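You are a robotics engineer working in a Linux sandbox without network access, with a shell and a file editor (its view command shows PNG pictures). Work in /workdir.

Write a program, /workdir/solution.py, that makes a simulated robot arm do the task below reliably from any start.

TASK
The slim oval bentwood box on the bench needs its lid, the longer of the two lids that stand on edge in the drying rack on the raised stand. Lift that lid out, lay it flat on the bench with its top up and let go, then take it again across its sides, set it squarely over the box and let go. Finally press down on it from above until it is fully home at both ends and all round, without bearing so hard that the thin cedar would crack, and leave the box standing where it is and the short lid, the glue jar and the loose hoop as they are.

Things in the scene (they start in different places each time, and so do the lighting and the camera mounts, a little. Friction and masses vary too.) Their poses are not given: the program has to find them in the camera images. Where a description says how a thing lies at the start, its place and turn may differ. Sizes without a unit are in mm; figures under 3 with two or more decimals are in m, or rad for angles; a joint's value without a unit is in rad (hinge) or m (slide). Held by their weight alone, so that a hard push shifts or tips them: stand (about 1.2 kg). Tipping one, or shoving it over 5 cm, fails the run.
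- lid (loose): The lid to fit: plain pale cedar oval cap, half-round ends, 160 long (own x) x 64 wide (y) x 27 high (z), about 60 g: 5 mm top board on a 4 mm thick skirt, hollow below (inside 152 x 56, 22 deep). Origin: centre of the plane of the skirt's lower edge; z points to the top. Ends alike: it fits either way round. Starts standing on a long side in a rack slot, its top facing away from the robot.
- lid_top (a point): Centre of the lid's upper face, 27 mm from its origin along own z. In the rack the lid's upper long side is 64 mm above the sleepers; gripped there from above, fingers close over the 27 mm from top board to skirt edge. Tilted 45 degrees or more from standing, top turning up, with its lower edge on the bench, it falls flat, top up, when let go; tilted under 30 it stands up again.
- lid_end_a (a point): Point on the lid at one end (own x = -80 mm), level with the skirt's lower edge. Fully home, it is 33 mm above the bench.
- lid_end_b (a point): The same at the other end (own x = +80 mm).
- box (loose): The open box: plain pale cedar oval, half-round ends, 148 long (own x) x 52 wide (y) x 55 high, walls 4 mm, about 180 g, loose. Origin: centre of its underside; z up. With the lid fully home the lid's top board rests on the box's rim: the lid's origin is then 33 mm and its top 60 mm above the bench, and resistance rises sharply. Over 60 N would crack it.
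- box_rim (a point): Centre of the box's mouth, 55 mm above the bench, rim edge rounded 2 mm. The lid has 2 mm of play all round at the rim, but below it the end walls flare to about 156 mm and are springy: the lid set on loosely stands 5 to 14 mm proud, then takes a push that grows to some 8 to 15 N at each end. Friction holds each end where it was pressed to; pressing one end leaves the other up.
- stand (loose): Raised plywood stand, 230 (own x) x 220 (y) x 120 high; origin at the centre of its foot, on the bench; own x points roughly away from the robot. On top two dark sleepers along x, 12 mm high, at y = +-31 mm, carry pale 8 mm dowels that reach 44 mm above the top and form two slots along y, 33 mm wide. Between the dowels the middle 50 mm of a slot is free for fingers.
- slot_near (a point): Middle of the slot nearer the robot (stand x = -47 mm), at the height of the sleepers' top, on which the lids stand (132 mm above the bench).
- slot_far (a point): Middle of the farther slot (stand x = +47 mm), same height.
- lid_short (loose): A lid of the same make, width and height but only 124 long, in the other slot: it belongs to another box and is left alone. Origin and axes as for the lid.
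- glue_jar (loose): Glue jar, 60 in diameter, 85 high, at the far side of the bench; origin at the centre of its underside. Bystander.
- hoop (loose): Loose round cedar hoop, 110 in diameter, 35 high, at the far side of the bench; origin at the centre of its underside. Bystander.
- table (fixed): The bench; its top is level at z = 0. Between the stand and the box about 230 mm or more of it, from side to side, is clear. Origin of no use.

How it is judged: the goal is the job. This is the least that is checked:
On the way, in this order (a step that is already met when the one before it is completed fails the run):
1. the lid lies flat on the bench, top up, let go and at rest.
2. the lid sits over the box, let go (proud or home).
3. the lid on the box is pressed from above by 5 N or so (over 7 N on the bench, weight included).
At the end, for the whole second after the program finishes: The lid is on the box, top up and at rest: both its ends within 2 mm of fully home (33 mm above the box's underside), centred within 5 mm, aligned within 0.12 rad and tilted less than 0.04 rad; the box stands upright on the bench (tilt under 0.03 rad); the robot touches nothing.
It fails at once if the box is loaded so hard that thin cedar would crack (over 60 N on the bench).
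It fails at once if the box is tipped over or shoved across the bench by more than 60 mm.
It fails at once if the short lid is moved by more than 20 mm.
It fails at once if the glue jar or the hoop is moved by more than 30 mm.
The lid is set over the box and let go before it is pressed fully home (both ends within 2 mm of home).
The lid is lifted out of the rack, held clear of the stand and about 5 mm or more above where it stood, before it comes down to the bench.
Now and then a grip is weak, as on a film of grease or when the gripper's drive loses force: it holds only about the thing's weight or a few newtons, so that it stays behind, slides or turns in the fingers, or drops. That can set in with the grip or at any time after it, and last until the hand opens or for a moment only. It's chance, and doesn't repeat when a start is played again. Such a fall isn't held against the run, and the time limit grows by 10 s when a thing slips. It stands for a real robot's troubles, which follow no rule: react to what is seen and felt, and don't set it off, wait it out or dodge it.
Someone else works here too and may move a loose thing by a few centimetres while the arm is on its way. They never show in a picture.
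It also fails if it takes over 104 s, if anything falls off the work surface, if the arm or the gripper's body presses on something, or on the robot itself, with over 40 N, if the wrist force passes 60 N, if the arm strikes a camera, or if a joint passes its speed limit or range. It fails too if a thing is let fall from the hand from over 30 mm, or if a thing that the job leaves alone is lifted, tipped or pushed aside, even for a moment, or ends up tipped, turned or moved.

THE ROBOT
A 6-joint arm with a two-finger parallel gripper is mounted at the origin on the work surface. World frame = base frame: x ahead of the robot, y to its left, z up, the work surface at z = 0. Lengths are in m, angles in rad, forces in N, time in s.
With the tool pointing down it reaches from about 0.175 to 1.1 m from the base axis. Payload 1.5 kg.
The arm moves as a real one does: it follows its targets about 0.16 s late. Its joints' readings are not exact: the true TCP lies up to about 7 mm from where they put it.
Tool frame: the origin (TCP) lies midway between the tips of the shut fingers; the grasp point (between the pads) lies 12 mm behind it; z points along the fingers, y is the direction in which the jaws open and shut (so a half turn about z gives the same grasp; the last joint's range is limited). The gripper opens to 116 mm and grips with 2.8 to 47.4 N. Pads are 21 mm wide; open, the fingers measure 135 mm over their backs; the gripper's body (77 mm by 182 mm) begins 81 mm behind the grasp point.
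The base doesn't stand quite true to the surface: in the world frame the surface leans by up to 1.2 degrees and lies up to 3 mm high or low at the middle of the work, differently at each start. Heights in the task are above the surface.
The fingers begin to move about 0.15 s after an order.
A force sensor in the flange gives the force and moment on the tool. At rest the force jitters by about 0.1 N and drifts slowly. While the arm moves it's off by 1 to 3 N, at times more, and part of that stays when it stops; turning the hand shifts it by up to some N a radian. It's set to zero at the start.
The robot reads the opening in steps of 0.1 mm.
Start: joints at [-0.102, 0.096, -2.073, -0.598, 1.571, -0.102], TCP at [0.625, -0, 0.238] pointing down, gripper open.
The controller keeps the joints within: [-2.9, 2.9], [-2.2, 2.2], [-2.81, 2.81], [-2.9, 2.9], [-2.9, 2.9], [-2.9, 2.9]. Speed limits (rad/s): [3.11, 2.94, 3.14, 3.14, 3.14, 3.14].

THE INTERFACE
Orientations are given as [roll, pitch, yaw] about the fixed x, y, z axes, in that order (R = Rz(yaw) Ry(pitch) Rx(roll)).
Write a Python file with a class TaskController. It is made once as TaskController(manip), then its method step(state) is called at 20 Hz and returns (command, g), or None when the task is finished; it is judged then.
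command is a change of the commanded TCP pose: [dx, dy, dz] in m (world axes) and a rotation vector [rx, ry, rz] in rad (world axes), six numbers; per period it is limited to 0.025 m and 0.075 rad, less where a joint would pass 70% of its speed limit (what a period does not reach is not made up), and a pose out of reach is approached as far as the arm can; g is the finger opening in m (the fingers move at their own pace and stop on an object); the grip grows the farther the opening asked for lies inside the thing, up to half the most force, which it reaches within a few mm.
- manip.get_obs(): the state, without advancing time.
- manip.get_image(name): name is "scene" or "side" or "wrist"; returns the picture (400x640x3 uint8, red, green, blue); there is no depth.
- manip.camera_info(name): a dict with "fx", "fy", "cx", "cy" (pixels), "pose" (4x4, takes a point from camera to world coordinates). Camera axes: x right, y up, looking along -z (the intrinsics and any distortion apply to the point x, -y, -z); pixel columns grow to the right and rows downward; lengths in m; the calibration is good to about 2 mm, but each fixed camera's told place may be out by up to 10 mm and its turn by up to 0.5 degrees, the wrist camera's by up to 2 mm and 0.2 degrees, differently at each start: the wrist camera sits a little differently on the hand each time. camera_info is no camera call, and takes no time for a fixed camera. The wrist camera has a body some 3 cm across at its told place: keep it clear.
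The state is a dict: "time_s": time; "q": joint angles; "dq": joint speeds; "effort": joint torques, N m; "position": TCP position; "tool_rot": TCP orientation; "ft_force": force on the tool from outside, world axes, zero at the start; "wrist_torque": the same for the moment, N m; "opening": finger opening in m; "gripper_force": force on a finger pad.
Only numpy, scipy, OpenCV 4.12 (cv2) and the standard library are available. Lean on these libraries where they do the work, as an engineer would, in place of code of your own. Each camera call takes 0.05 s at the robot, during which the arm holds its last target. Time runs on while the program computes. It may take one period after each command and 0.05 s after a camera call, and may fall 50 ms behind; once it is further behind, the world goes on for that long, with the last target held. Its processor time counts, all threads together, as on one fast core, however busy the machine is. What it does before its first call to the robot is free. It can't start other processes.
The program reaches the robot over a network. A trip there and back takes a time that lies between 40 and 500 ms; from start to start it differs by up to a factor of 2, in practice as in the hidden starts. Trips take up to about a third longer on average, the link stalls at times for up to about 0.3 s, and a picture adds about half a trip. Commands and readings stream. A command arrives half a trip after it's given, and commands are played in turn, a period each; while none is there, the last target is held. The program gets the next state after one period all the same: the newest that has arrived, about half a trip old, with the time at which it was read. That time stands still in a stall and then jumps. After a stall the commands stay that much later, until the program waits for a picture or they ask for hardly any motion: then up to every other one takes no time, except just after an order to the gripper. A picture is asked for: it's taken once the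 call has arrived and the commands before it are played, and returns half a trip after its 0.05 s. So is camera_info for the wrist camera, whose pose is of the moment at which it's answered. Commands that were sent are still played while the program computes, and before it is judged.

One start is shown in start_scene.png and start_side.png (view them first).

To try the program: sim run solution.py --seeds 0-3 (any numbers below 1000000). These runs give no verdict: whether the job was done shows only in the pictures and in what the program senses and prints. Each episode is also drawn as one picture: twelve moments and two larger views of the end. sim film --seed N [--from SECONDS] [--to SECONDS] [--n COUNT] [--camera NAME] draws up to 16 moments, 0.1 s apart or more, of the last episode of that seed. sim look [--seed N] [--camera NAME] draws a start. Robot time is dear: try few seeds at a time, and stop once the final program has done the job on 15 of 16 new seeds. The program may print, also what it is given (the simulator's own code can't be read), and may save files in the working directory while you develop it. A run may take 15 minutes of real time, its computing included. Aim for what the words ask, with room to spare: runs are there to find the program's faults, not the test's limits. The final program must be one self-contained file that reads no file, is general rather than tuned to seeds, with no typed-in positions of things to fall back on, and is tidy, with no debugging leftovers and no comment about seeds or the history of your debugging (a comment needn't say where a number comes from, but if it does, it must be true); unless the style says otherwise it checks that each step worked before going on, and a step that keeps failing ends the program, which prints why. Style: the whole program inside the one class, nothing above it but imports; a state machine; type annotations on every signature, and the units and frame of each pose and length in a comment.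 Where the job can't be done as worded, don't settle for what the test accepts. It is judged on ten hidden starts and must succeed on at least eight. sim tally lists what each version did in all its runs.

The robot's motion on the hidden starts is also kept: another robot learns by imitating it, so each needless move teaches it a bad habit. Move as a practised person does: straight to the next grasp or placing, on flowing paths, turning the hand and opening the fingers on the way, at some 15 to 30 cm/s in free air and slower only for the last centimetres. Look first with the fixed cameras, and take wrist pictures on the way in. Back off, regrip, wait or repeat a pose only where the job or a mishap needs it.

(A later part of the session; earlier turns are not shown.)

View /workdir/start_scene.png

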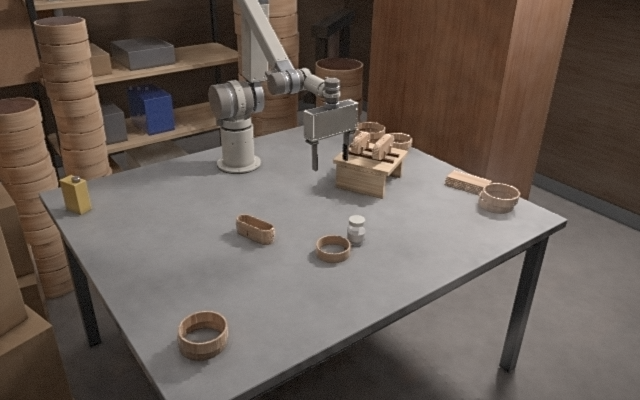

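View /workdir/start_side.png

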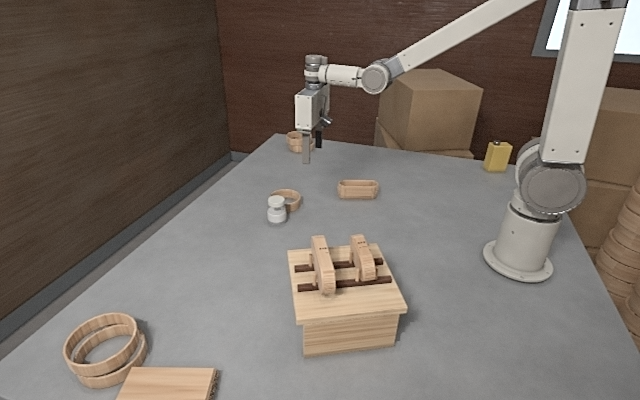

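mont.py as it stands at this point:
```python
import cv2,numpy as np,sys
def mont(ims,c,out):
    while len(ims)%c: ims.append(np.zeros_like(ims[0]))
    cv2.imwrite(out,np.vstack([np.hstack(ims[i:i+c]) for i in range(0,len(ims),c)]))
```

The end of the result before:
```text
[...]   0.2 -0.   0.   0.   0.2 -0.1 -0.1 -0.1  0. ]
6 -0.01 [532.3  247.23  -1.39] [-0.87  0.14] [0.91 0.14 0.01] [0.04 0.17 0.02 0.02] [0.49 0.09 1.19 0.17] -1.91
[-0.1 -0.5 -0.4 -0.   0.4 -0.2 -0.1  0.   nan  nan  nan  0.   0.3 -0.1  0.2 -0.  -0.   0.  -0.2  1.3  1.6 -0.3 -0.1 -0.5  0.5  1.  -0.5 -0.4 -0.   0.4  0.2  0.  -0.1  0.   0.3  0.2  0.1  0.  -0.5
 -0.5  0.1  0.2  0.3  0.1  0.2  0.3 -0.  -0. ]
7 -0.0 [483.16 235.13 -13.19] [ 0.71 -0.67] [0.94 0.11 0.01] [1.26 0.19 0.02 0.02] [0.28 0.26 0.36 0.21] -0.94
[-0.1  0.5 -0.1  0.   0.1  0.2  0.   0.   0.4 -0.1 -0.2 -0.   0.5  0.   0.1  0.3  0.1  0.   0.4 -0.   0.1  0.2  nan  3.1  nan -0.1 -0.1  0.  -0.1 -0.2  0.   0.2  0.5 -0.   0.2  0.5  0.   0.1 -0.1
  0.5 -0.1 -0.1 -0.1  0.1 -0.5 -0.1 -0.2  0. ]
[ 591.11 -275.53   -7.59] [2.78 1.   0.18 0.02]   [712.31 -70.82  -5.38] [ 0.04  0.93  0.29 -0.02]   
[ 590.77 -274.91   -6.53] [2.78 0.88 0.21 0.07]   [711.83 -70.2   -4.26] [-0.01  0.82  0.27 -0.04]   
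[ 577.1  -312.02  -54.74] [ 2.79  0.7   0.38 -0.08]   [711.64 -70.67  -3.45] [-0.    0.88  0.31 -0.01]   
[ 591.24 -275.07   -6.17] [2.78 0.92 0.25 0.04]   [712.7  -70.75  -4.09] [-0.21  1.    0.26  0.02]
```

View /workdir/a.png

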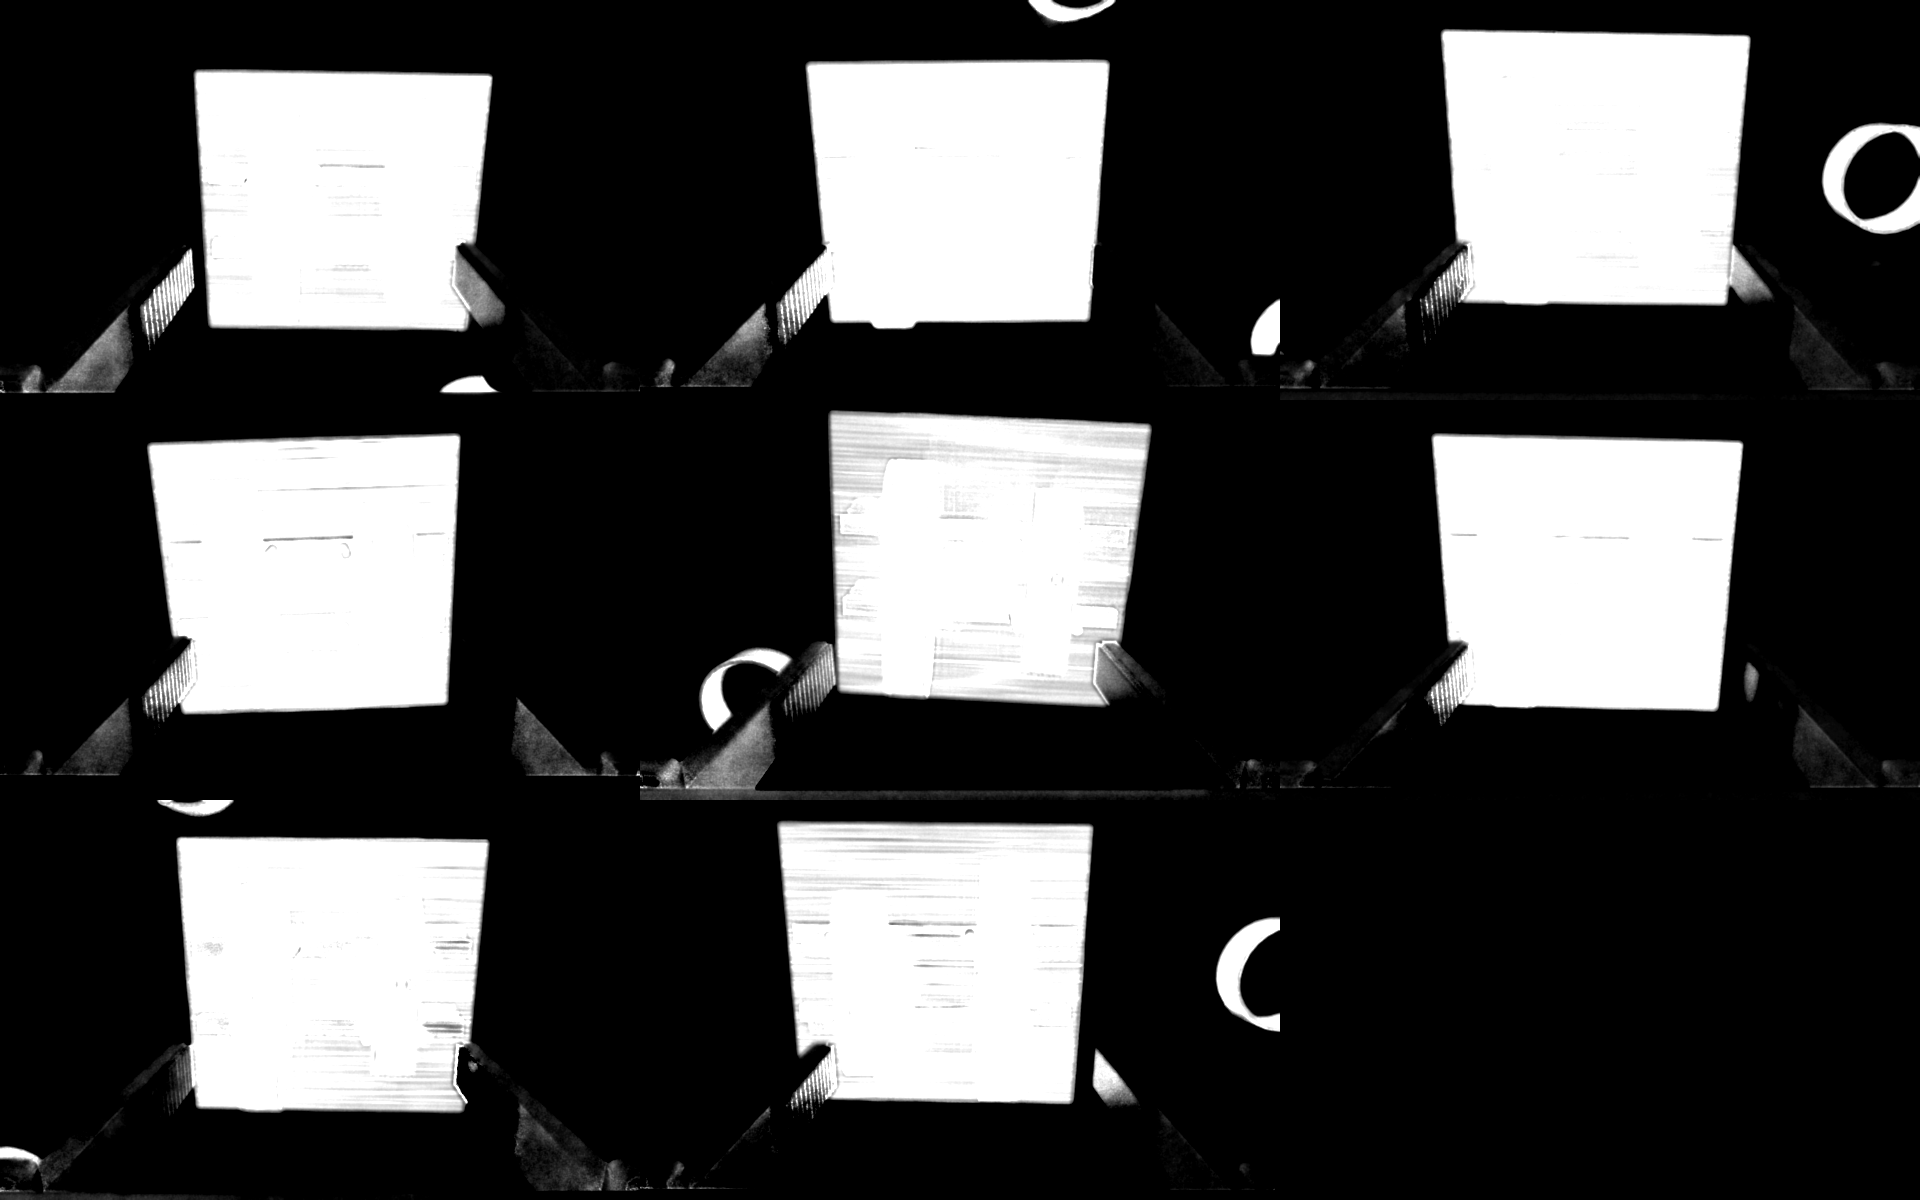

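```bash
cd /workdir; cat > kin.py <<'E'
import pickle,glob,numpy as np
from scipy.optimize import least_squares
S=[s for f in glob.glob('data/p[12]_*.pkl') for s,c in pickle.load(open(f,'rb'))[0] if abs(s['q'][4]-1.571)<.004]
Q=np.array([s['q'] for s in S]);P=np.array([s['position'] for s in S])
r=P[:,0]*np.cos(Q[:,0])+P[:,1]*np.sin(Q[:,0]);print('lat',np.mean(-P[:,0]*np.sin(Q[:,0])+P[:,1]*np.cos(Q[:,0])))
a=Q[:,1];b=Q[:,1]-Q[:,2];print((b+Q[:,3]).mean(),(b+Q[:,3]).std())
def f(x): return np.r_[x[0]+x[2]*np.sin(a)+x[3]*np.sin(b+x[4])-r,x[1]+x[2]*np.cos(a)+x[3]*np.cos(b+x[4])-P[:,2]]
s=least_squares(f,[.1,0,.5,.5,0]);print(s.x,np.abs(s.fun).max())
E
python3 kin.py
cat > solution.py <<'E'
from collections import Counter, deque
from dataclasses import dataclass
from enum import Enum, auto
from typing import Any, Callable, Generator, Optional, Sequence

import cv2
import numpy as np
from scipy import ndimage
from scipy.optimize import least_squares
from scipy.spatial.transform import Rotation


class TaskController:
    """Takes the long lid from the rack, lays it flat, sets it on the box and presses it home.

    Lengths are in m, angles in rad, forces in N and times in s. Unless a comment names
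    another frame, everything is in the world (base) frame as the joint readings give it.
    A *pose* is a 4x4 matrix from a thing's own frame to the world frame.
    A *stance* is a TCP target [x, y, z, yaw, tilt]: the hand points down, is turned by yaw
    about world z, then tilted about its own x axis.
    A *shape* is a list of convex parts, each an (n, 3) array of corners in the thing's own frame.
    Each state is a generator that yields one stance per period and returns the next state.
    """

    class State(Enum):
        SURVEY = auto()
        TAKE_FROM_RACK = auto()
        LAY_FLAT = auto()
        FIND_LID = auto()
        TAKE_BY_SIDES = auto()
        SET_ON_BOX = auto()
        CHECK_SEAT = auto()
        PRESS = auto()
        DONE = auto()

    class Failure(Exception):
        """The job cannot go on; the message says why."""

    @dataclass
    class View:
        """One picture with its camera."""
        to_camera: np.ndarray  # 4x4, world frame to camera frame, m
        focal: np.ndarray      # (fx, -fy), pixels
        centre: np.ndarray     # (cx, cy), pixels
        colour: np.ndarray     # smoothed red, green, blue
        wood: np.ndarray       # 1 on wood, 0 on the grey bench
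        warmth: np.ndarray     # excess of red over the bench's colour; steepest at a wood edge
        free: np.ndarray       # 1 where the hand does not hide the scene

    Shape = list[np.ndarray]
    Motion = Generator[np.ndarray, None, Any]
    Step = Generator[np.ndarray, None, State]

    # Things, in their own frames, m.
    LID_LENGTH, LID_WIDTH, LID_HEIGHT = 0.160, 0.064, 0.027
    BOX_HEIGHT = 0.055
    HOME = 0.033           # lid origin above the box's underside when fully home
    SLOT_X = 0.047         # slot centres lie at stand x = +-SLOT_X
    SLEEPER_TOP = 0.132    # above the stand's foot

    # Grasps and heights, m, and the tilt for laying down, rad.
    EDGE_DEPTH = 0.020     # TCP below the upper side of the standing lid
    SIDE_HEIGHT = 0.008    # TCP above the skirt's lower edge of the flat lid
    LOOK_ABOVE = 0.035     # TCP above the lid's top for a wrist picture
    CARRY = 0.105          # lid origin above the bench on the way to the box: clears the jar
    BESIDE = 0.105         # sideways offset from which the box shows past the held lid
    LAY_TILT = 0.89

    # Motion: period in s, speeds in m/s and rad/s.
    PERIOD = 0.05
    FAST, NEAR, TURN = 0.26, 0.08, 1.3
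    WRIST_RANGE = 2.55     # largest hand yaw from the direction of the arm, rad

    # Pressing.
    PRESS_FORCE = 36.0     # N
    STIFFNESS = 35e3       # arm against something hard, N/m
    ATTEMPTS = 5

    def __init__(self, manip: Any) -> None:
        self.manip = manip
        self.obs: dict[str, Any] = {}
        self.fresh = True                  # whether the last reading is newer than the one before
        self.stance = np.zeros(5)          # last commanded stance
        self.opening = 0.116               # commanded finger opening, m
        self.mount = np.eye(4)             # wrist camera frame to tool frame, m
        self.stand = np.eye(4)             # poses of the things as last seen
        self.box = np.eye(4)
        self.hoop = np.eye(4)
        self.lid = np.eye(4)
        self.spot = np.eye(4)              # where the lid's lower edge meets the bench; x points outward
        self.visits: Counter = Counter()
        self.machine = self.run()

        top = self.block((-0.115, 0.115), (-0.11, 0.11), (0.105, 0.12))
        legs = [self.block((-0.1, 0.1), (side * 0.085, side * 0.1), (0.0, 0.105)) for side in (-1, 1)]
        apron = self.block((-0.09, 0.09), (-0.085, 0.085), (0.085, 0.105))
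        on_edge = self.oval(0.142, self.LID_WIDTH, (-0.0135, 0.0135))[:, [2, 0, 1]]
        racked = [on_edge + (side * self.SLOT_X, 0.0, 0.164) for side in (-1, 1)]
        self.plate_shape = [top]
        self.stand_shape = [top, apron, *legs, *racked]
        self.box_shape = [np.vstack([self.oval(0.148, 0.052, (0.0, self.BOX_HEIGHT)),
                                     self.oval(0.156, 0.052, (0.035,))])]
        self.hoop_shape = [self.oval(0.11, 0.11, (0.0, 0.035))]
        self.lid_shape = [self.oval(self.LID_LENGTH, self.LID_WIDTH, (0.0, self.LID_HEIGHT))]

    def step(self, state: dict[str, Any]) -> Optional[tuple[np.ndarray, float]]:
        """Runs the state machine for one period."""
        if not self.obs:
            self.stance = np.array([*state["position"], state["tool_rot"][2], 0.0])
        self.fresh = state["time_s"] > self.obs.get("time_s", -1.0)
        self.obs = state
        target = next(self.machine, None)
        if target is None:
            return None
        turn = self.tool_pose(target)[:3, :3] @ self.tool_pose(self.stance)[:3, :3].T
        command = np.r_[target[:3] - self.stance[:3], Rotation.from_matrix(turn).as_rotvec()]
        self.stance = target.copy()
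        return command, self.opening

    def run(self) -> Motion:
        """The state machine: each state is handled by the method of the same name."""
        state = self.State.SURVEY
        try:
            while state is not self.State.DONE:
                self.visits[state] += 1
                if self.visits[state] > self.ATTEMPTS:
                    raise self.Failure(f"it did not work in {self.ATTEMPTS} attempts")
                state = yield from getattr(self, state.name.lower())()
        except self.Failure as failure:
            print(f"Stopped in {state.name}: {failure}")

    # ---------------------------------------------------------------- states

    def survey(self) -> Step:
        """Finds the stand, the box and the hoop with the fixed cameras."""
        views = [self.fixed_view(name) for name in ("scene", "side")]
        grid = self.grid(np.array([0.6, 0.0, 0.0]), (0.35, 0.5), 0.01)
        loose = (0.02, 0.02, 0.002, 1e-4, 1e-4, 0.2)
        stand, stand_score = self.search(views, self.stand_shape, grid, np.radians(np.arange(-72, 73, 12)), 2.0)
        box, box_score = self.search(views, self.box_shape, grid, np.radians(np.arange(0, 180, 15)), 2.0,
                                     [(stand, 0.25)])
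        if min(stand_score, box_score) < 0.2:
            print("The stand or the box does not show in the fixed cameras.")
            yield from self.hold(4)
            return self.State.SURVEY
        self.hoop, _ = self.search(views, self.hoop_shape, grid, [0.0], 2.0, [(stand, 0.16), (box, 0.09)])
        self.stand, _ = self.fit(views, self.stand_shape, stand, loose, (6, 4))
        self.box, _ = self.fit(views, self.box_shape, box, loose, (6, 4))
        self.mount = np.linalg.inv(self.read_pose()) @ self.manip.camera_info("wrist")["pose"]
        self.spot = self.choose_spot()
        return self.State.TAKE_FROM_RACK

    def take_from_rack(self) -> Step:
        """Looks down on the rack, grips the longer lid from above and lifts it out."""
        yaw = self.rack_yaw()
        self.opening = 0.116
        yield from self.move([(np.array([*self.stand[:2, 3], 0.27, yaw, 0.0]), self.FAST)])
        view = yield from self.wrist_view()
        stand, quality = self.locate(view, self.plate_shape, self.stand, 0.06, 0.15)
        if quality < 0.6:
            print("The stand does not show clearly under the hand.")
            return self.State.SURVEY
        self.stand = stand
        near, far = (self.end_contrast(view, side * self.SLOT_X) for side in (-1, 1))
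        if max(near, far) < 1.6 * min(near, far):
            print("The long lid does not show in the rack.")
            return self.State.FIND_LID
        slot = self.SLOT_X if far > near else -self.SLOT_X
        grip = self.apply(stand, np.array([slot, 0.0, self.SLEEPER_TOP + self.LID_WIDTH - self.EDGE_DEPTH]))
        grasp = np.array([*grip, self.nearest_yaw(self.yaw(stand) + np.pi / 2, grip), 0.0])
        self.opening = 0.062
        yield from self.move([(self.raised(grasp, 0.045), self.FAST), (grasp, self.NEAR)])
        if not (yield from self.grip(self.LID_HEIGHT)):
            yield from self.let_go(0.062)
            yield from self.move([(self.raised(grasp, 0.05), self.FAST)])
            return self.State.TAKE_FROM_RACK
        return self.State.LAY_FLAT

    def lay_flat(self) -> Step:
        """Carries the lid to the clear spot, tilts it onto its lower edge and lets it settle top up."""
        start = self.stance.copy()
        outward = self.spot[:3, 0]
        side = np.sign(np.sin(start[3] - self.yaw(self.stand)))
        lean = np.array([np.sin(self.LAY_TILT), np.cos(self.LAY_TILT)])
        width, half = self.LID_WIDTH - self.EDGE_DEPTH, self.LID_HEIGHT / 2
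        touch = self.spot[:3, 3] + outward * (half * lean[1] - width * lean[0])
        touch[2] = self.bench_height() + width * lean[1] + half * lean[0]
        down = np.array([*touch, self.yaw(self.spot) + side * np.pi / 2, -side * self.LAY_TILT])
        clear = self.raised(start, 0.08)
        over = clear + np.array([0.65, 0.65, 0.0, 0.65, 0.5]) * (down - clear)
        held = yield from self.move(
            [(self.raised(start, 0.035), 0.12), (clear, self.FAST), (over, self.FAST),
             (self.raised(down, 0.15), self.FAST), (self.raised(down, 0.035), self.FAST),
             (self.raised(down, 0.008), self.NEAR)], self.holding)
        if not held:
            print("The lid slipped on the way from the rack.")
            return self.State.FIND_LID
        yield from self.hold(4)
        yield from self.lower(down[2] - 0.012, 0.012, 2.0)
        yield from self.let_go(0.062)
        back = self.stance.copy()
        back[:3] -= 0.035 * self.tool_pose(back)[:3, 2]
        self.lid = self.pose(self.spot[:3, 3] - outward * self.LID_WIDTH / 2, down[3])
        self.lid[2, 3] = self.stance[2] - (touch[2] - self.bench_height())
        yield from self.move([(back, self.NEAR), (self.above_lid(), 0.15)])
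        return self.State.TAKE_BY_SIDES

    def find_lid(self) -> Step:
        raise self.Failure("lost")
        yield

    def take_by_sides(self) -> Step:
        """Looks at the flat lid and grips it across its sides."""
        self.opening = 0.1
        view = yield from self.wrist_view()
        lid, quality = self.locate(view, self.lid_shape, self.lid, 0.06, 0.5)
        if quality < 0.6:
            print("The lid does not lie flat where it was left.")
            return self.State.FIND_LID
        self.lid = lid
        grip = self.apply(lid, np.array([0.0, 0.0, self.SIDE_HEIGHT]))
        grasp = np.array([*grip, self.nearest_yaw(self.yaw(lid), grip), 0.0])
        yield from self.move([(self.raised(grasp, 0.035), 0.15), (grasp, self.NEAR)])
        if not (yield from self.grip(self.LID_WIDTH)):
            yield from self.let_go(0.1)
            yield from self.move([(self.above_lid(), 0.15)])
            return self.State.TAKE_BY_SIDES
        return self.State.SET_ON_BOX

    def set_on_box(self) -> Step:
        """Brings the lid beside the box, sights both in one picture, sets the lid on and lets go."""
        aside = self.box[:3, 1] * np.sign(self.box[:2, 1] @ (self.stance[:2] - self.box[:2, 3]))
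        place = self.box[:3, 3] + self.BESIDE * aside
        look = np.array([*place[:2], self.lid[2, 3] + self.CARRY + self.SIDE_HEIGHT,
                         self.nearest_yaw(self.yaw(self.box), place), 0.0])
        lifted = self.stance.copy()
        lifted[2] = max(lifted[2], look[2] - 0.03)
        if not (yield from self.move([(lifted, 0.2), (look, self.FAST)], self.holding)):
            print("The lid slipped on the way to the box.")
            return self.State.FIND_LID
        view = yield from self.wrist_view()
        hand = self.read_pose()
        nominal = self.pose(hand[:3, 3] - (0.0, 0.0, self.SIDE_HEIGHT), self.yaw(hand))
        lid, lid_quality = self.fit([view], self.lid_shape, nominal,
                                    (0.003, 0.003, 0.002, 0.01, 0.01, 0.01), (16, 6, 3))
        self.hide(view, self.apply(lid, self.lid_shape[0]))
        self.box[2, 3] = self.lid[2, 3]
        box, box_quality = self.locate(view, self.box_shape, self.box, 0.07, 0.5)
        if min(lid_quality, box_quality) < 0.5:
            raise self.Failure("the lid and the box do not both show")
        self.box = box
        turn = self.nearest_yaw(self.yaw(box), box[:3, 3]) - self.yaw(lid)
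        turn = (turn + np.pi / 2) % np.pi - np.pi / 2
        reach = self.pose(np.zeros(3), turn)[:3, :3] @ (hand[:3, 3] - lid[:3, 3])
        rim = np.array([*(self.apply(box, np.array([0.0, 0.0, self.BOX_HEIGHT])) + reach),
                        self.stance[3] + turn, 0.0])
        yield from self.move([(self.raised(rim, 0.028), 0.2), (self.raised(rim, 0.008), 0.06)])
        yield from self.settle()
        trim = np.r_[rim[:2] - self.obs["position"][:2], 0.0, 0.0, 0.0]
        sag = self.obs["position"][2] - self.stance[2]
        yield self.stance + trim
        felt = yield from self.lower(rim[2] - sag - 0.013, 0.02, 4.0)
        yield from self.let_go(0.095)
        self.lid = box @ self.pose(np.array([0.0, 0.0, self.HOME + 0.01]))
        return self.State.CHECK_SEAT

    def check_seat(self) -> Step:
        yield from self.move([(self.above_lid(), 0.15)])
        view = yield from self.wrist_view()
        self.lid, quality = self.fit([view], self.lid_shape, self.lid, (0.005, 0.005, 0.008, 0.03, 0.03, 0.05), (16, 6, 3))
        return self.State.PRESS

    def press(self) -> Step:
        """Presses on the middle of the lid with the shut fingers until it is home."""
        self.opening = 0.0
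        top = self.apply(self.lid, np.array([0.0, 0.0, self.LID_HEIGHT]))
        yield from self.hold(6)
        yield from self.move([(np.array([*top[:2], top[2] + 0.006, self.stance[3], 0.0]), self.NEAR)])
        yield from self.settle()
        yield from self.push(self.box[2, 3] + self.HOME + self.LID_HEIGHT, self.PRESS_FORCE)
        yield from self.move([(self.above_lid(), self.NEAR)])
        return self.State.DONE

    # -------------------------------------------------------------- planning

    def bench_height(self) -> float:
        """World z of the bench near the middle of the work, m."""
        return float(self.stand[2, 3]) / 2

    def choose_spot(self) -> np.ndarray:
        """Pose on the bench between stand and box with room for the lid, the leaning hand and the wrist."""
        # Outline of what comes low, in the spot's frame, m.
        lid = self.oval(self.LID_LENGTH + 0.02, 0.11, (0.0,))[:, [1, 0, 2]] - (0.03, 0.0, 0.0)
        arm = np.array([(x, y, 0.0) for x in np.arange(-0.3, -0.05, 0.03) for y in (-0.09, 0.09)])
        footprint = np.vstack([lid, arm])
        bearings = [np.arctan2(thing[1, 3], thing[0, 3]) for thing in (self.stand, self.box)]
        to_stand, to_box = np.linalg.inv(self.stand), np.linalg.inv(self.box)
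        best, best_score = np.eye(4), -np.inf
        for bearing in np.linspace(*bearings, 31):
            for reach in (0.53, 0.56):
                spot = self.pose(reach * np.array([np.cos(bearing), np.sin(bearing), 0.0]), bearing - 0.1)
                points = self.apply(spot, footprint)
                room = min(
                    (np.abs(self.apply(to_stand, points)[:, :2]) - (0.115, 0.11)).max(axis=1).min(),
                    (np.abs(self.apply(to_box, points)[:, :2]) - (0.078, 0.026)).max(axis=1).min(),
                    np.linalg.norm(points[:, :2] - self.hoop[:2, 3], axis=1).min() - 0.055)
                if room > best_score:
                    best, best_score = spot, room
        return best

    def rack_yaw(self) -> float:
        """Of the two hand yaws that suit the rack, the one with less turning over the whole job, rad."""
        costs = {}
        for quarter in (np.pi / 2, -np.pi / 2):
            rack, lay = self.yaw(self.stand) + quarter, self.yaw(self.spot) + quarter
            box = self.nearest_yaw(self.yaw(self.box), self.box[:3, 3], lay)
            if abs(rack - np.arctan2(self.stand[1, 3], self.stand[0, 3]) + 0.12) < self.WRIST_RANGE + 0.15:
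                costs[rack] = abs(rack - self.stance[3]) + abs(box - lay)
        return min(costs, key=costs.get)

    def nearest_yaw(self, yaw: float, place: np.ndarray, start: Optional[float] = None) -> float:
        """The hand yaw, equal to yaw up to half turns, nearest to start that the wrist reaches at place."""
        start = self.stance[3] if start is None else start
        arm = np.arctan2(place[1], place[0]) - 0.12
        options = yaw + np.pi * np.arange(-3, 4)
        limit = max(self.WRIST_RANGE, min(abs(start - arm) + 0.15, 2.82))
        options = options[np.abs(options - arm) < limit]
        return float(options[np.abs(options - start).argmin()])

    def above_lid(self) -> np.ndarray:
        """The stance from which the wrist camera sees the whole flat lid."""
        place = self.lid[:3, 3] + (0.0, 0.0, self.LID_HEIGHT + self.LOOK_ABOVE)
        return np.array([*place, self.nearest_yaw(self.yaw(self.lid), place), 0.0])

    # ---------------------------------------------------------------- motion

    def move(self, legs: Sequence[tuple[np.ndarray, float]],
             check: Optional[Callable[[], bool]] = None) -> Motion:
        """Flows through (stance, speed in m/s) legs; brakes and returns False if check fails."""
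        points = np.array([self.stance] + [stance for stance, _ in legs])
        change = np.diff(points, axis=0)
        durations = np.maximum(np.linalg.norm(change[:, :3], axis=1) / [speed for _, speed in legs],
                               np.linalg.norm(change[:, 3:], axis=1) / self.TURN)
        times = np.r_[0.0, np.cumsum(durations + 1e-6)]
        ticks = np.arange(-3, times[-1] / self.PERIOD + 4) * self.PERIOD
        path = np.column_stack([np.interp(ticks, times, axis) for axis in points.T])
        path = ndimage.convolve1d(path, np.array([1, 2, 2.5, 2.5, 2.5, 2, 1]) / 13.5, axis=0, mode="nearest")
        for stance in path[1:]:
            if check is not None and not check():
                velocity = stance - self.stance
                for share in (0.75, 0.5, 0.25):
                    yield self.stance + share * velocity
                return False
            yield stance
        return True

    def hold(self, periods: int) -> Motion:
        """Keeps the stance for some periods."""
        for _ in range(periods):
            yield self.stance

    def settle(self) -> Motion:
        """Keeps the stance until the readings show the arm at rest there."""
        for _ in range(30):
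            error = np.linalg.norm(self.obs["position"] - self.stance[:3])
            if self.fresh and error < 0.003 and np.abs(self.obs["dq"]).max() < 0.025:
                return
            yield self.stance

    def lower(self, floor: float, speed: float, force: float) -> Motion:
        """Sinks toward TCP height floor (m) at speed (m/s); returns the height at which force (N) was met."""
        rest = self.obs["ft_force"][2]
        for _ in range(200):
            if self.obs["ft_force"][2] - rest > force:
                return float(self.obs["position"][2])
            if self.stance[2] <= floor + 1e-6:
                break
            yield self.raised(self.stance, -min(speed * self.PERIOD * self.fresh, self.stance[2] - floor))
        return None

    def push(self, home: float, force: float) -> Motion:
        """Bears down with force (N) on something whose hard stop is expected at TCP height home (m)."""
        rest = self.obs["ft_force"][2]
        unfelt: deque = deque(maxlen=8)    # latest steps, m, whose force cannot have been read yet
        for _ in range(400):
            load = self.obs["ft_force"][2] - rest
            if load > force:
                return True
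            sink = 0.0
            if self.fresh:
                room = (force + 6.0 - load) / self.STIFFNESS
                sink = max(0.0, min(room - sum(unfelt), room / 5))
                unfelt.append(sink)
            yield self.raised(self.stance, -sink)
        return False

    def grip(self, width: float) -> Motion:
        """Closes on a thing of the given width (m); returns whether it is firmly held."""
        yield from self.hold(2)
        self.opening = width - 0.012
        for _ in range(30):
            yield self.stance
            if self.obs["gripper_force"] > 12.0 or self.obs["opening"] < width - 0.008:
                break
        if abs(self.obs["opening"] - width) < 0.005 and self.obs["gripper_force"] > 12.0:
            return True
        print("The grip is not firm.")
        return False

    def holding(self) -> bool:
        """Whether something still keeps the closing fingers apart."""
        return self.obs["opening"] > self.opening + 0.004

    def let_go(self, opening: float) -> Motion:
        """Opens the fingers toward opening (m) and waits until they are off the lid."""
        enough = min(self.obs["opening"] + 0.006, opening - 0.002)
        self.opening = opening
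        for _ in range(30):
            yield self.stance
            if self.obs["opening"] > enough:
                return
        raise self.Failure("the fingers do not open")

    # ---------------------------------------------------------------- vision

    def fixed_view(self, name: str) -> View:
        """A picture from a fixed camera."""
        info = self.manip.camera_info(name)
        return self.make_view(self.manip.get_image(name), info, info["pose"])

    def wrist_view(self) -> Generator[np.ndarray, None, View]:
        """A wrist picture of the arm at rest, with the fingers masked out."""
        yield from self.hold(4)
        image = self.manip.get_image("wrist")
        info = self.manip.camera_info("wrist")
        self.obs = self.manip.get_obs()
        hand = self.read_pose()
        view = self.make_view(image, info, hand @ self.mount)
        gap = self.obs["opening"] / 2
        for side in (-1, 1):  # finger and its carrier, tool frame, m
            finger = self.block((-0.0105, 0.0105), (side * gap, side * (gap + 0.011)), (-0.093, 0.0))
            carrier = self.block((-0.013, 0.013), (side * gap, side * (gap + 0.04)), (-0.1, -0.088))
            self.hide(view, self.apply(hand, finger))
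            self.hide(view, self.apply(hand, carrier))
        view.free[-28:] = 0.0
        return view

    def make_view(self, image: np.ndarray, info: dict[str, Any], camera: np.ndarray) -> View:
        """Tells wood from bench by its ratio of red to blue; camera is the camera's pose."""
        colour = cv2.GaussianBlur(image.astype(np.float32), (0, 0), 0.7) + 4.0
        ratio = np.log(colour[..., 0] / colour[..., 2])
        bench = float(np.percentile(ratio[120::4, ::4], 25))
        free = np.zeros_like(ratio)
        free[4:-4, 4:-4] = 1.0
        return self.View(np.linalg.inv(camera), np.array([info["fx"], -info["fy"]]),
                         np.array([info["cx"], info["cy"]]), colour,
                         np.clip((ratio - bench - 0.07) / 0.14, 0.0, 1.0),
                         colour[..., 0] - float(np.exp(bench)) * colour[..., 2], free)

    def hide(self, view: View, corners: np.ndarray) -> None:
        """Masks out the convex body with these world corners, and a margin round it."""
        hull = cv2.convexHull(np.round(self.project(view, corners)).astype(np.int32))
        cv2.fillConvexPoly(view.free, hull, 0.0)
        cv2.polylines(view.free, [hull], True, 0.0, 16)

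    def outline(self, view: View, shape: Shape, pose: np.ndarray, count: int) -> tuple[np.ndarray, np.ndarray]:
        """Points on the shape's silhouette (own frame, m) and their outward normals in the picture."""
        hulls = []
        for part in shape:
            pixels = self.project(view, self.apply(pose, part))
            order = cv2.convexHull(pixels.astype(np.float32), returnPoints=False)[:, 0]
            order = np.r_[order, order[0]]
            sides = np.diff(pixels[order], axis=0)
            lengths = np.linalg.norm(sides, axis=1) + 1e-9
            hulls.append((part[order], pixels[order[:-1]], sides[:, ::-1] * (1, -1) / lengths[:, None], lengths))
        spacing = sum(hull[3].sum() for hull in hulls) / count
        points, normals = [], []
        for corners, _, outward, lengths in hulls:
            run = np.r_[0.0, np.cumsum(lengths)]
            along = np.arange(spacing / 2, run[-1], spacing)
            points.append(np.column_stack([np.interp(along, run, axis) for axis in corners.T]))
            normals.append(outward[np.searchsorted(run, along) - 1])
        points, normals = np.vstack(points), np.vstack(normals)
        beyond = self.project(view, self.apply(pose, points)) + 1.5 * normals
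        outer = np.all([(beyond @ outward.T - (starts * outward).sum(axis=1)).max(axis=1) > 0
                        for _, starts, outward, _ in hulls], axis=0)
        return points[outer], normals[outer]

    def search(self, views: Sequence[View], shape: Shape, grid: np.ndarray, yaws: Sequence[float], slack: float,
               taken: Sequence[tuple[np.ndarray, float]] = ()) -> tuple[np.ndarray, float]:
        """The upright pose on the grid whose silhouette best parts wood from bench, and its score (0 to 1).

        slack is the misfit allowed, in pixels; taken lists (pose, radius in m) of places to leave out.
        """
        possible = np.ones(grid.shape[:2], bool)
        for view in views:
            woody = cv2.dilate(np.maximum(view.wood, 1.0 - view.free), np.ones((13, 13)))
            possible &= self.sample(woody, self.project(view, grid + shape[0].mean(axis=0))) > 0.5
        for pose, radius in taken:
            possible &= np.linalg.norm(grid[..., :2] - pose[:2, 3], axis=-1) > radius
        labels, count = ndimage.label(possible)
        scores = np.zeros((len(views), len(yaws), *possible.shape), np.float32)
        for label in range(1, count + 1):
            patch = labels == label
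            places = grid[patch]
            for j, yaw in enumerate(yaws):
                pose = self.pose(places.mean(axis=0), yaw)
                for i, view in enumerate(views):
                    points, normals = self.outline(view, shape, pose, 20 + 20 * len(shape))
                    pixels = self.project(view, places[:, None] + points @ pose[:3, :3].T)
                    contrast = (self.sample(view.wood, pixels - slack * normals)
                                - self.sample(view.wood, pixels + slack * normals))
                    scores[i, j][patch] = (contrast * self.sample(view.free, pixels)).mean(axis=1)
        # Each camera may be out by a couple of grid steps.
        joint = (5 * ndimage.maximum_filter(scores, (1, 1, 5, 5)) + scores).mean(axis=0) / 6
        j, row, column = np.unravel_index(joint.argmax(), joint.shape)
        return self.pose(grid[row, column], yaws[j]), float(joint.max())

    def find_edges(self, view: View, pixels: np.ndarray, normals: np.ndarray,
                   reach: float) -> tuple[np.ndarray, np.ndarray]:
        """Distance in pixels along each normal to the wood's edge, and whether one lies within reach."""
        steps = np.arange(-reach - 3, reach + 3.01, 0.5)
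        lines = pixels[:, None] + steps[:, None] * normals[:, None]
        wood, warmth, free = (self.sample(image, lines) for image in (view.wood, view.warmth, view.free))
        border = (wood[:, :-12] + wood[:, 2:-10] - wood[:, 10:-2] - wood[:, 12:] > 1.0) & (free[:, 6:-6] > 0.5)
        slope, steps = warmth[:, 5:-7] - warmth[:, 7:-5], steps[6:-6]
        merit = slope * border * (1.0 - 0.3 * np.abs(steps) / reach)
        peak, rows = merit.argmax(axis=1).clip(1, len(steps) - 2), np.arange(len(pixels))
        before, at, after = (slope[rows, peak + shift] for shift in (-1, 0, 1))
        fraction = np.clip(0.5 * (before - after) / np.minimum(before - 2 * at + after, -1e-6), -1.0, 1.0)
        return steps[peak] + 0.5 * fraction, merit[rows, peak] > 0

    def fit(self, views: Sequence[View], shape: Shape, guess: np.ndarray, spread: Sequence[float],
            reaches: Sequence[float]) -> tuple[np.ndarray, float]:
        """Fits the silhouette to the wood's edges; returns the pose and the share of the outline that agrees.

        spread is the guess's uncertainty along and about the world axes (m, rad); reaches are in pixels.
        """
        def shifted(scaled: np.ndarray) -> np.ndarray:
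            change = scaled * spread
            pose = self.pose(guess[:3, 3] + change[:3])
            pose[:3, :3] = cv2.Rodrigues(change[3:])[0] @ guess[:3, :3]
            return pose

        def misfit(scaled: np.ndarray) -> np.ndarray:
            pose = shifted(scaled)
            return np.concatenate([((self.project(view, self.apply(pose, points)) - edge) * normals).sum(axis=1)
                                   for view, points, normals, edge in matches] + [scaled])

        solution, visible = np.zeros(6), 0.0
        for reach in reaches:
            current, matches, visible = shifted(solution), [], 0.0
            for view in views:
                points, normals = self.outline(view, shape, current, 160 + 40 * len(shape))
                pixels = self.project(view, self.apply(current, points))
                offsets, found = self.find_edges(view, pixels, normals, reach)
                visible += max(self.sample(view.free, pixels).sum(), 0.4 * len(points))
                matches.append((view, points[found], normals[found], (pixels + offsets[:, None] * normals)[found]))
            solution = least_squares(misfit, solution, loss="cauchy", f_scale=reach / 4, max_nfev=8).x
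        return shifted(solution), float((np.abs(misfit(solution)[:-6]) < 1.2).sum() / visible)

    def locate(self, view: View, shape: Shape, guess: np.ndarray, shift: float,
               turn: float) -> tuple[np.ndarray, float]:
        """Finds an upright thing in a wrist picture within shift (m) and turn (rad) of its guessed pose."""
        yaws = self.yaw(guess) + np.linspace(-turn, turn, 2 * int(turn / 0.1) + 3)
        rough, _ = self.search([view], shape, self.grid(guess[:3, 3], (shift, shift), 0.005), yaws, 6.0)
        return self.fit([view], shape, rough, (0.01, 0.01, 0.008, 0.006, 0.006, 0.1), (14, 6, 3))

    def end_contrast(self, view: View, slot: float) -> float:
        """Strength of the edges that only a long lid has near the ends of the slot at stand x = slot (m)."""
        logs = np.log(view.colour)
        tone = np.dstack([logs[..., 1], 4 * (logs[..., 0] - logs[..., 1]), 3 * (logs[..., 1] - logs[..., 2])])
        strengths = []
        for end in (-1, 1):
            for side in (-1, 1):  # lines across one face of the lid, stand frame, m
                lines = np.array([[(slot + side * x, end * y, 0.17) for x in np.arange(0.0, 0.0211, 0.0007)]
                                  for y in np.arange(0.070, 0.078, 0.001)])
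                pixels = self.project(view, self.apply(self.stand, lines))
                tones, free = self.sample(tone, pixels), self.sample(view.free, pixels)
                if free.mean() > 0.7:
                    jumps = np.linalg.norm(tones[:, 3:] - tones[:, :-3], axis=-1) * free[:, 3:] * free[:, :-3]
                    strengths.append(np.median(jumps.max(axis=1)))
        return float(np.exp(np.mean(np.log(np.add(strengths or [0.0], 0.01)))))

    @staticmethod
    def project(view: View, points: np.ndarray) -> np.ndarray:
        """Pixels (column, row) of world points."""
        local = points @ view.to_camera[:3, :3].T + view.to_camera[:3, 3]
        return view.centre + view.focal * local[..., :2] / -local[..., 2:]

    @staticmethod
    def sample(image: np.ndarray, pixels: np.ndarray) -> np.ndarray:
        """Image values at an array of pixels (column, row)."""
        lookup = pixels.reshape(-1, pixels.shape[-2], 2).astype(np.float32)
        values = cv2.remap(image, lookup, None, cv2.INTER_LINEAR, borderMode=cv2.BORDER_REPLICATE)
        return values.reshape(pixels.shape[:-1] + image.shape[2:])

    # -------------------------------------------------------------- geometry

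    def read_pose(self) -> np.ndarray:
        """Pose of the tool from the latest reading."""
        pose = self.pose(self.obs["position"])
        pose[:3, :3] = Rotation.from_euler("xyz", self.obs["tool_rot"]).as_matrix()
        return pose

    def tool_pose(self, stance: np.ndarray) -> np.ndarray:
        """Pose of the tool in a stance."""
        pose = self.pose(stance[:3])
        pose[:3, :3] = Rotation.from_euler("xyz", (np.pi + stance[4], 0.0, stance[3])).as_matrix()
        return pose

    @staticmethod
    def raised(stance: np.ndarray, height: float) -> np.ndarray:
        """The stance moved up by height, m."""
        return stance + (0.0, 0.0, height, 0.0, 0.0)

    @staticmethod
    def pose(origin: np.ndarray, yaw: float = 0.0) -> np.ndarray:
        """The upright pose with this origin (m) and yaw (rad)."""
        cos, sin = np.cos(yaw), np.sin(yaw)
        return np.array([[cos, -sin, 0.0, origin[0]], [sin, cos, 0.0, origin[1]],
                         [0.0, 0.0, 1.0, origin[2]], [0.0, 0.0, 0.0, 1.0]])

    @staticmethod
    def yaw(pose: np.ndarray) -> float:
        """Heading of the pose's x axis, rad."""
        return float(np.arctan2(pose[1, 0], pose[0, 0]))

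    @staticmethod
    def apply(pose: np.ndarray, points: np.ndarray) -> np.ndarray:
        """Points of the pose's own frame in its parent frame, m."""
        return points @ pose[:3, :3].T + pose[:3, 3]

    @staticmethod
    def grid(centre: np.ndarray, extent: tuple[float, float], spacing: float) -> np.ndarray:
        """Level grid of world points round centre; extent is its half size in x and y, m."""
        axes = [np.arange(-half, half + 1e-6, spacing) for half in extent]
        return centre + np.stack(np.meshgrid(*axes, [0.0], indexing="ij"), axis=-1)[:, :, 0]

    @staticmethod
    def block(xs: Sequence[float], ys: Sequence[float], zs: Sequence[float]) -> np.ndarray:
        """Corners of a block with these limits, m."""
        return np.array([(x, y, z) for x in xs for y in ys for z in zs])

    @staticmethod
    def oval(length: float, width: float, heights: Sequence[float]) -> np.ndarray:
        """Points round an oval with half-round ends, long in x, at each of the heights, m."""
        angles = np.linspace(-np.pi / 2, np.pi / 2, 17)
        end = np.column_stack([(length - width) / 2 + width / 2 * np.cos(angles), width / 2 * np.sin(angles)])
        return np.array([(x, y, z) for z in heights for x, y in np.vstack([end, -end])])
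E
cat > harness.py <<'E'

import pickle as _pk, os as _os
np.set_printoptions(precision=1,suppress=True,linewidth=200)
_Base=TaskController
class TaskController(_Base):
    def __init__(s,m):
        super().__init__(m);s._f=open('/workdir/data/cur.pkl','wb');s._n=0;s._st=''
        for st in s.State:
            n=st.name.lower()
            if hasattr(s,n): setattr(s,n,s._wrap(n,getattr(s,n)))
    def _wrap(s,n,f):
        def g():
            s._st=n;print(f"[{s.obs['time_s']:.1f}] {n}");return (yield from f())
        return g
    def _w(s,*a): _pk.dump(a,s._f);s._f.flush()
    def step(s,st):
        r=super().step(st)
        if r is not None: r=s._fault(r)
        s._w('s',st,s.stance.copy(),s.opening,s._st);return r
    def _fault(s,r): return r
    def make_view(s,im,info,cam):
        s._w('v',im,info,cam,s.obs,s._st);return super().make_view(im,info,cam)
    def fit(s,views,shape,guess,*a):
        T,q=super().fit(views,shape,guess,*a)
        n=[k for k,v in vars(s).items() if v is shape]
        n=n[0] if n else '?'
        print('     fit',n,len(views),T[:3,3]*1e3,f'yaw {np.degrees(s.yaw(T)):.1f} tilt',np.degrees(T[2,:2]),f'q {q:.2f}')
        s._w('f',n,T,q,len(views));return T,q
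    def end_contrast(s,*a):
        r=super().end_contrast(*a);print(f'     ends {r:.3f}');return r
    def push(s,home,*a,**k):
        r=yield from super().push(home,*a,**k);print(f"     push {r} home {home*1e3:.1f} z {s.obs['position'][2]*1e3:.1f}",s.obs['ft_force']);return r
    def lower(s,floor,*a,**k):
        r=yield from super().lower(floor,*a,**k);print(f"     lower floor {floor*1e3:.1f} felt {r and round(r*1e3,1)} cmd {s.stance[2]*1e3:.1f}");return r
E
cat > dev.sh <<'E'
#!/bin/bash
# usage: dev.sh extra.py|- seeds...
x=$1; shift
cat solution.py harness.py > dev.py; [ "$x" != - ] && cat $x >> dev.py
for s in "$@"; do sim run dev.py --seeds $s | grep -v -e '^1 run' -e printed:; cp data/cur.pkl data/r$s.pkl; done
E
chmod +x dev.sh
cat > lg.py <<'E'
import pickle,numpy as np,cv2
from mont import mont
from solution import TaskController as TC
np.set_printoptions(precision=1,suppress=True,linewidth=200)
def load(s):
    f=open(f'data/r{s}.pkl','rb');o=[]
    while 1:
        try:o.append(pickle.load(f))
        except EOFError: return o
def trace(s,a,b,k=1):
    for r in [r for r in load(s) if r[0]=='s' and a<=r[1]['time_s']<=b][::k]:
        st=r[1];print(f"{st['time_s']:.2f}",r[4][:8],r[2][:3]*1e3,(st['position']-r[2][:3])*1e3,'F',st['ft_force'],f"g {r[3]*1e3:.0f} {st['opening']*1e3:.1f} {st['gripper_force']:.1f} dq {abs(st['dq']).max():.3f}")
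def pics(s,fixed=False):
    c=TC(None);o=[];V=[]
    for r in load(s):
        if r[0]=='v':
            v=c.make_view(*r[1:4]);im=r[1][:,:,::-1].copy();V.append((v,im));cv2.putText(im,f"{s} {r[5]} {r[4]['time_s']:.1f}",(5,15),0,.5,(0,255,255))
            if fixed or abs(r[2]['fx']-426)<3:o.append(im)
        if r[0]=='f' and hasattr(c,r[1]):
            for v,im in V[-r[4]:]:
                P,N=c.outline(v,getattr(c,r[1]),r[2],70)
                for u in c.project(v,c.apply(r[2],P)): cv2.circle(im,tuple(np.round(u).astype(int)),1,(0,255,0) if r[3]>.6 else (0,0,255),-1)
    return o
E
./dev.sh - 2
```

```text
lat 0.06396258870406053
1.566690833957481 0.005185341120835671
[ 0.16949647  0.05106092  0.46495742  0.49240897 -0.00647024] 0.00387080486558522
seed 2: ran (38.02 s, 0.21 s of it while the program computed)
  peaks (forces smoothed over 0.04 s; joint_speed as a share of its limit): {'wrist_N': 39.3, 'joint_speed': 0.7}
    [0.0] survey
         fit stand_shape 2 [474.6 383.8   4.8] yaw 3.5 tilt [0. 0.] q 0.48
         fit box_shape 2 [ 584.8 -232.5   -1. ] yaw 24.7 tilt [0. 0.] q 0.81
    [0.0] take_from_rack
         fit plate_shape 1 [463.3 367.3  -6. ] yaw 2.8 tilt [-0.4  0.2] q 1.06
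         ends 0.062
         ends 0.690
    [5.3] lay_flat
         lower floor 23.2 felt 35.6 cmd 27.6
    [11.8] take_by_sides
         fit lid_shape 1 [501.7  33.8  -4.4] yaw -92.3 tilt [-0.4  0.1] q 1.01
    [14.1] set_on_box
         fit lid_shape 1 [ 533.2 -131.9  100.5] yaw -155.5 tilt [-0.6  0.2] q 1.01
         fit box_shape 1 [ 582.1 -245.6  -12.1] yaw 23.9 tilt [-0.1 -0.2] q 1.01
         lower floor 38.0 felt None cmd 38.0
    [20.9] check_seat
         fit lid_shape 1 [ 581.9 -244.1   28.8] yaw 24.4 tilt [ 4.  -0.4] q 1.00
    [22.2] press
         push True home 47.9 z 53.0 [-11.    3.2  37.6]
seed 2 drawn, picture: /workdir/pics/film_26_2.png
```

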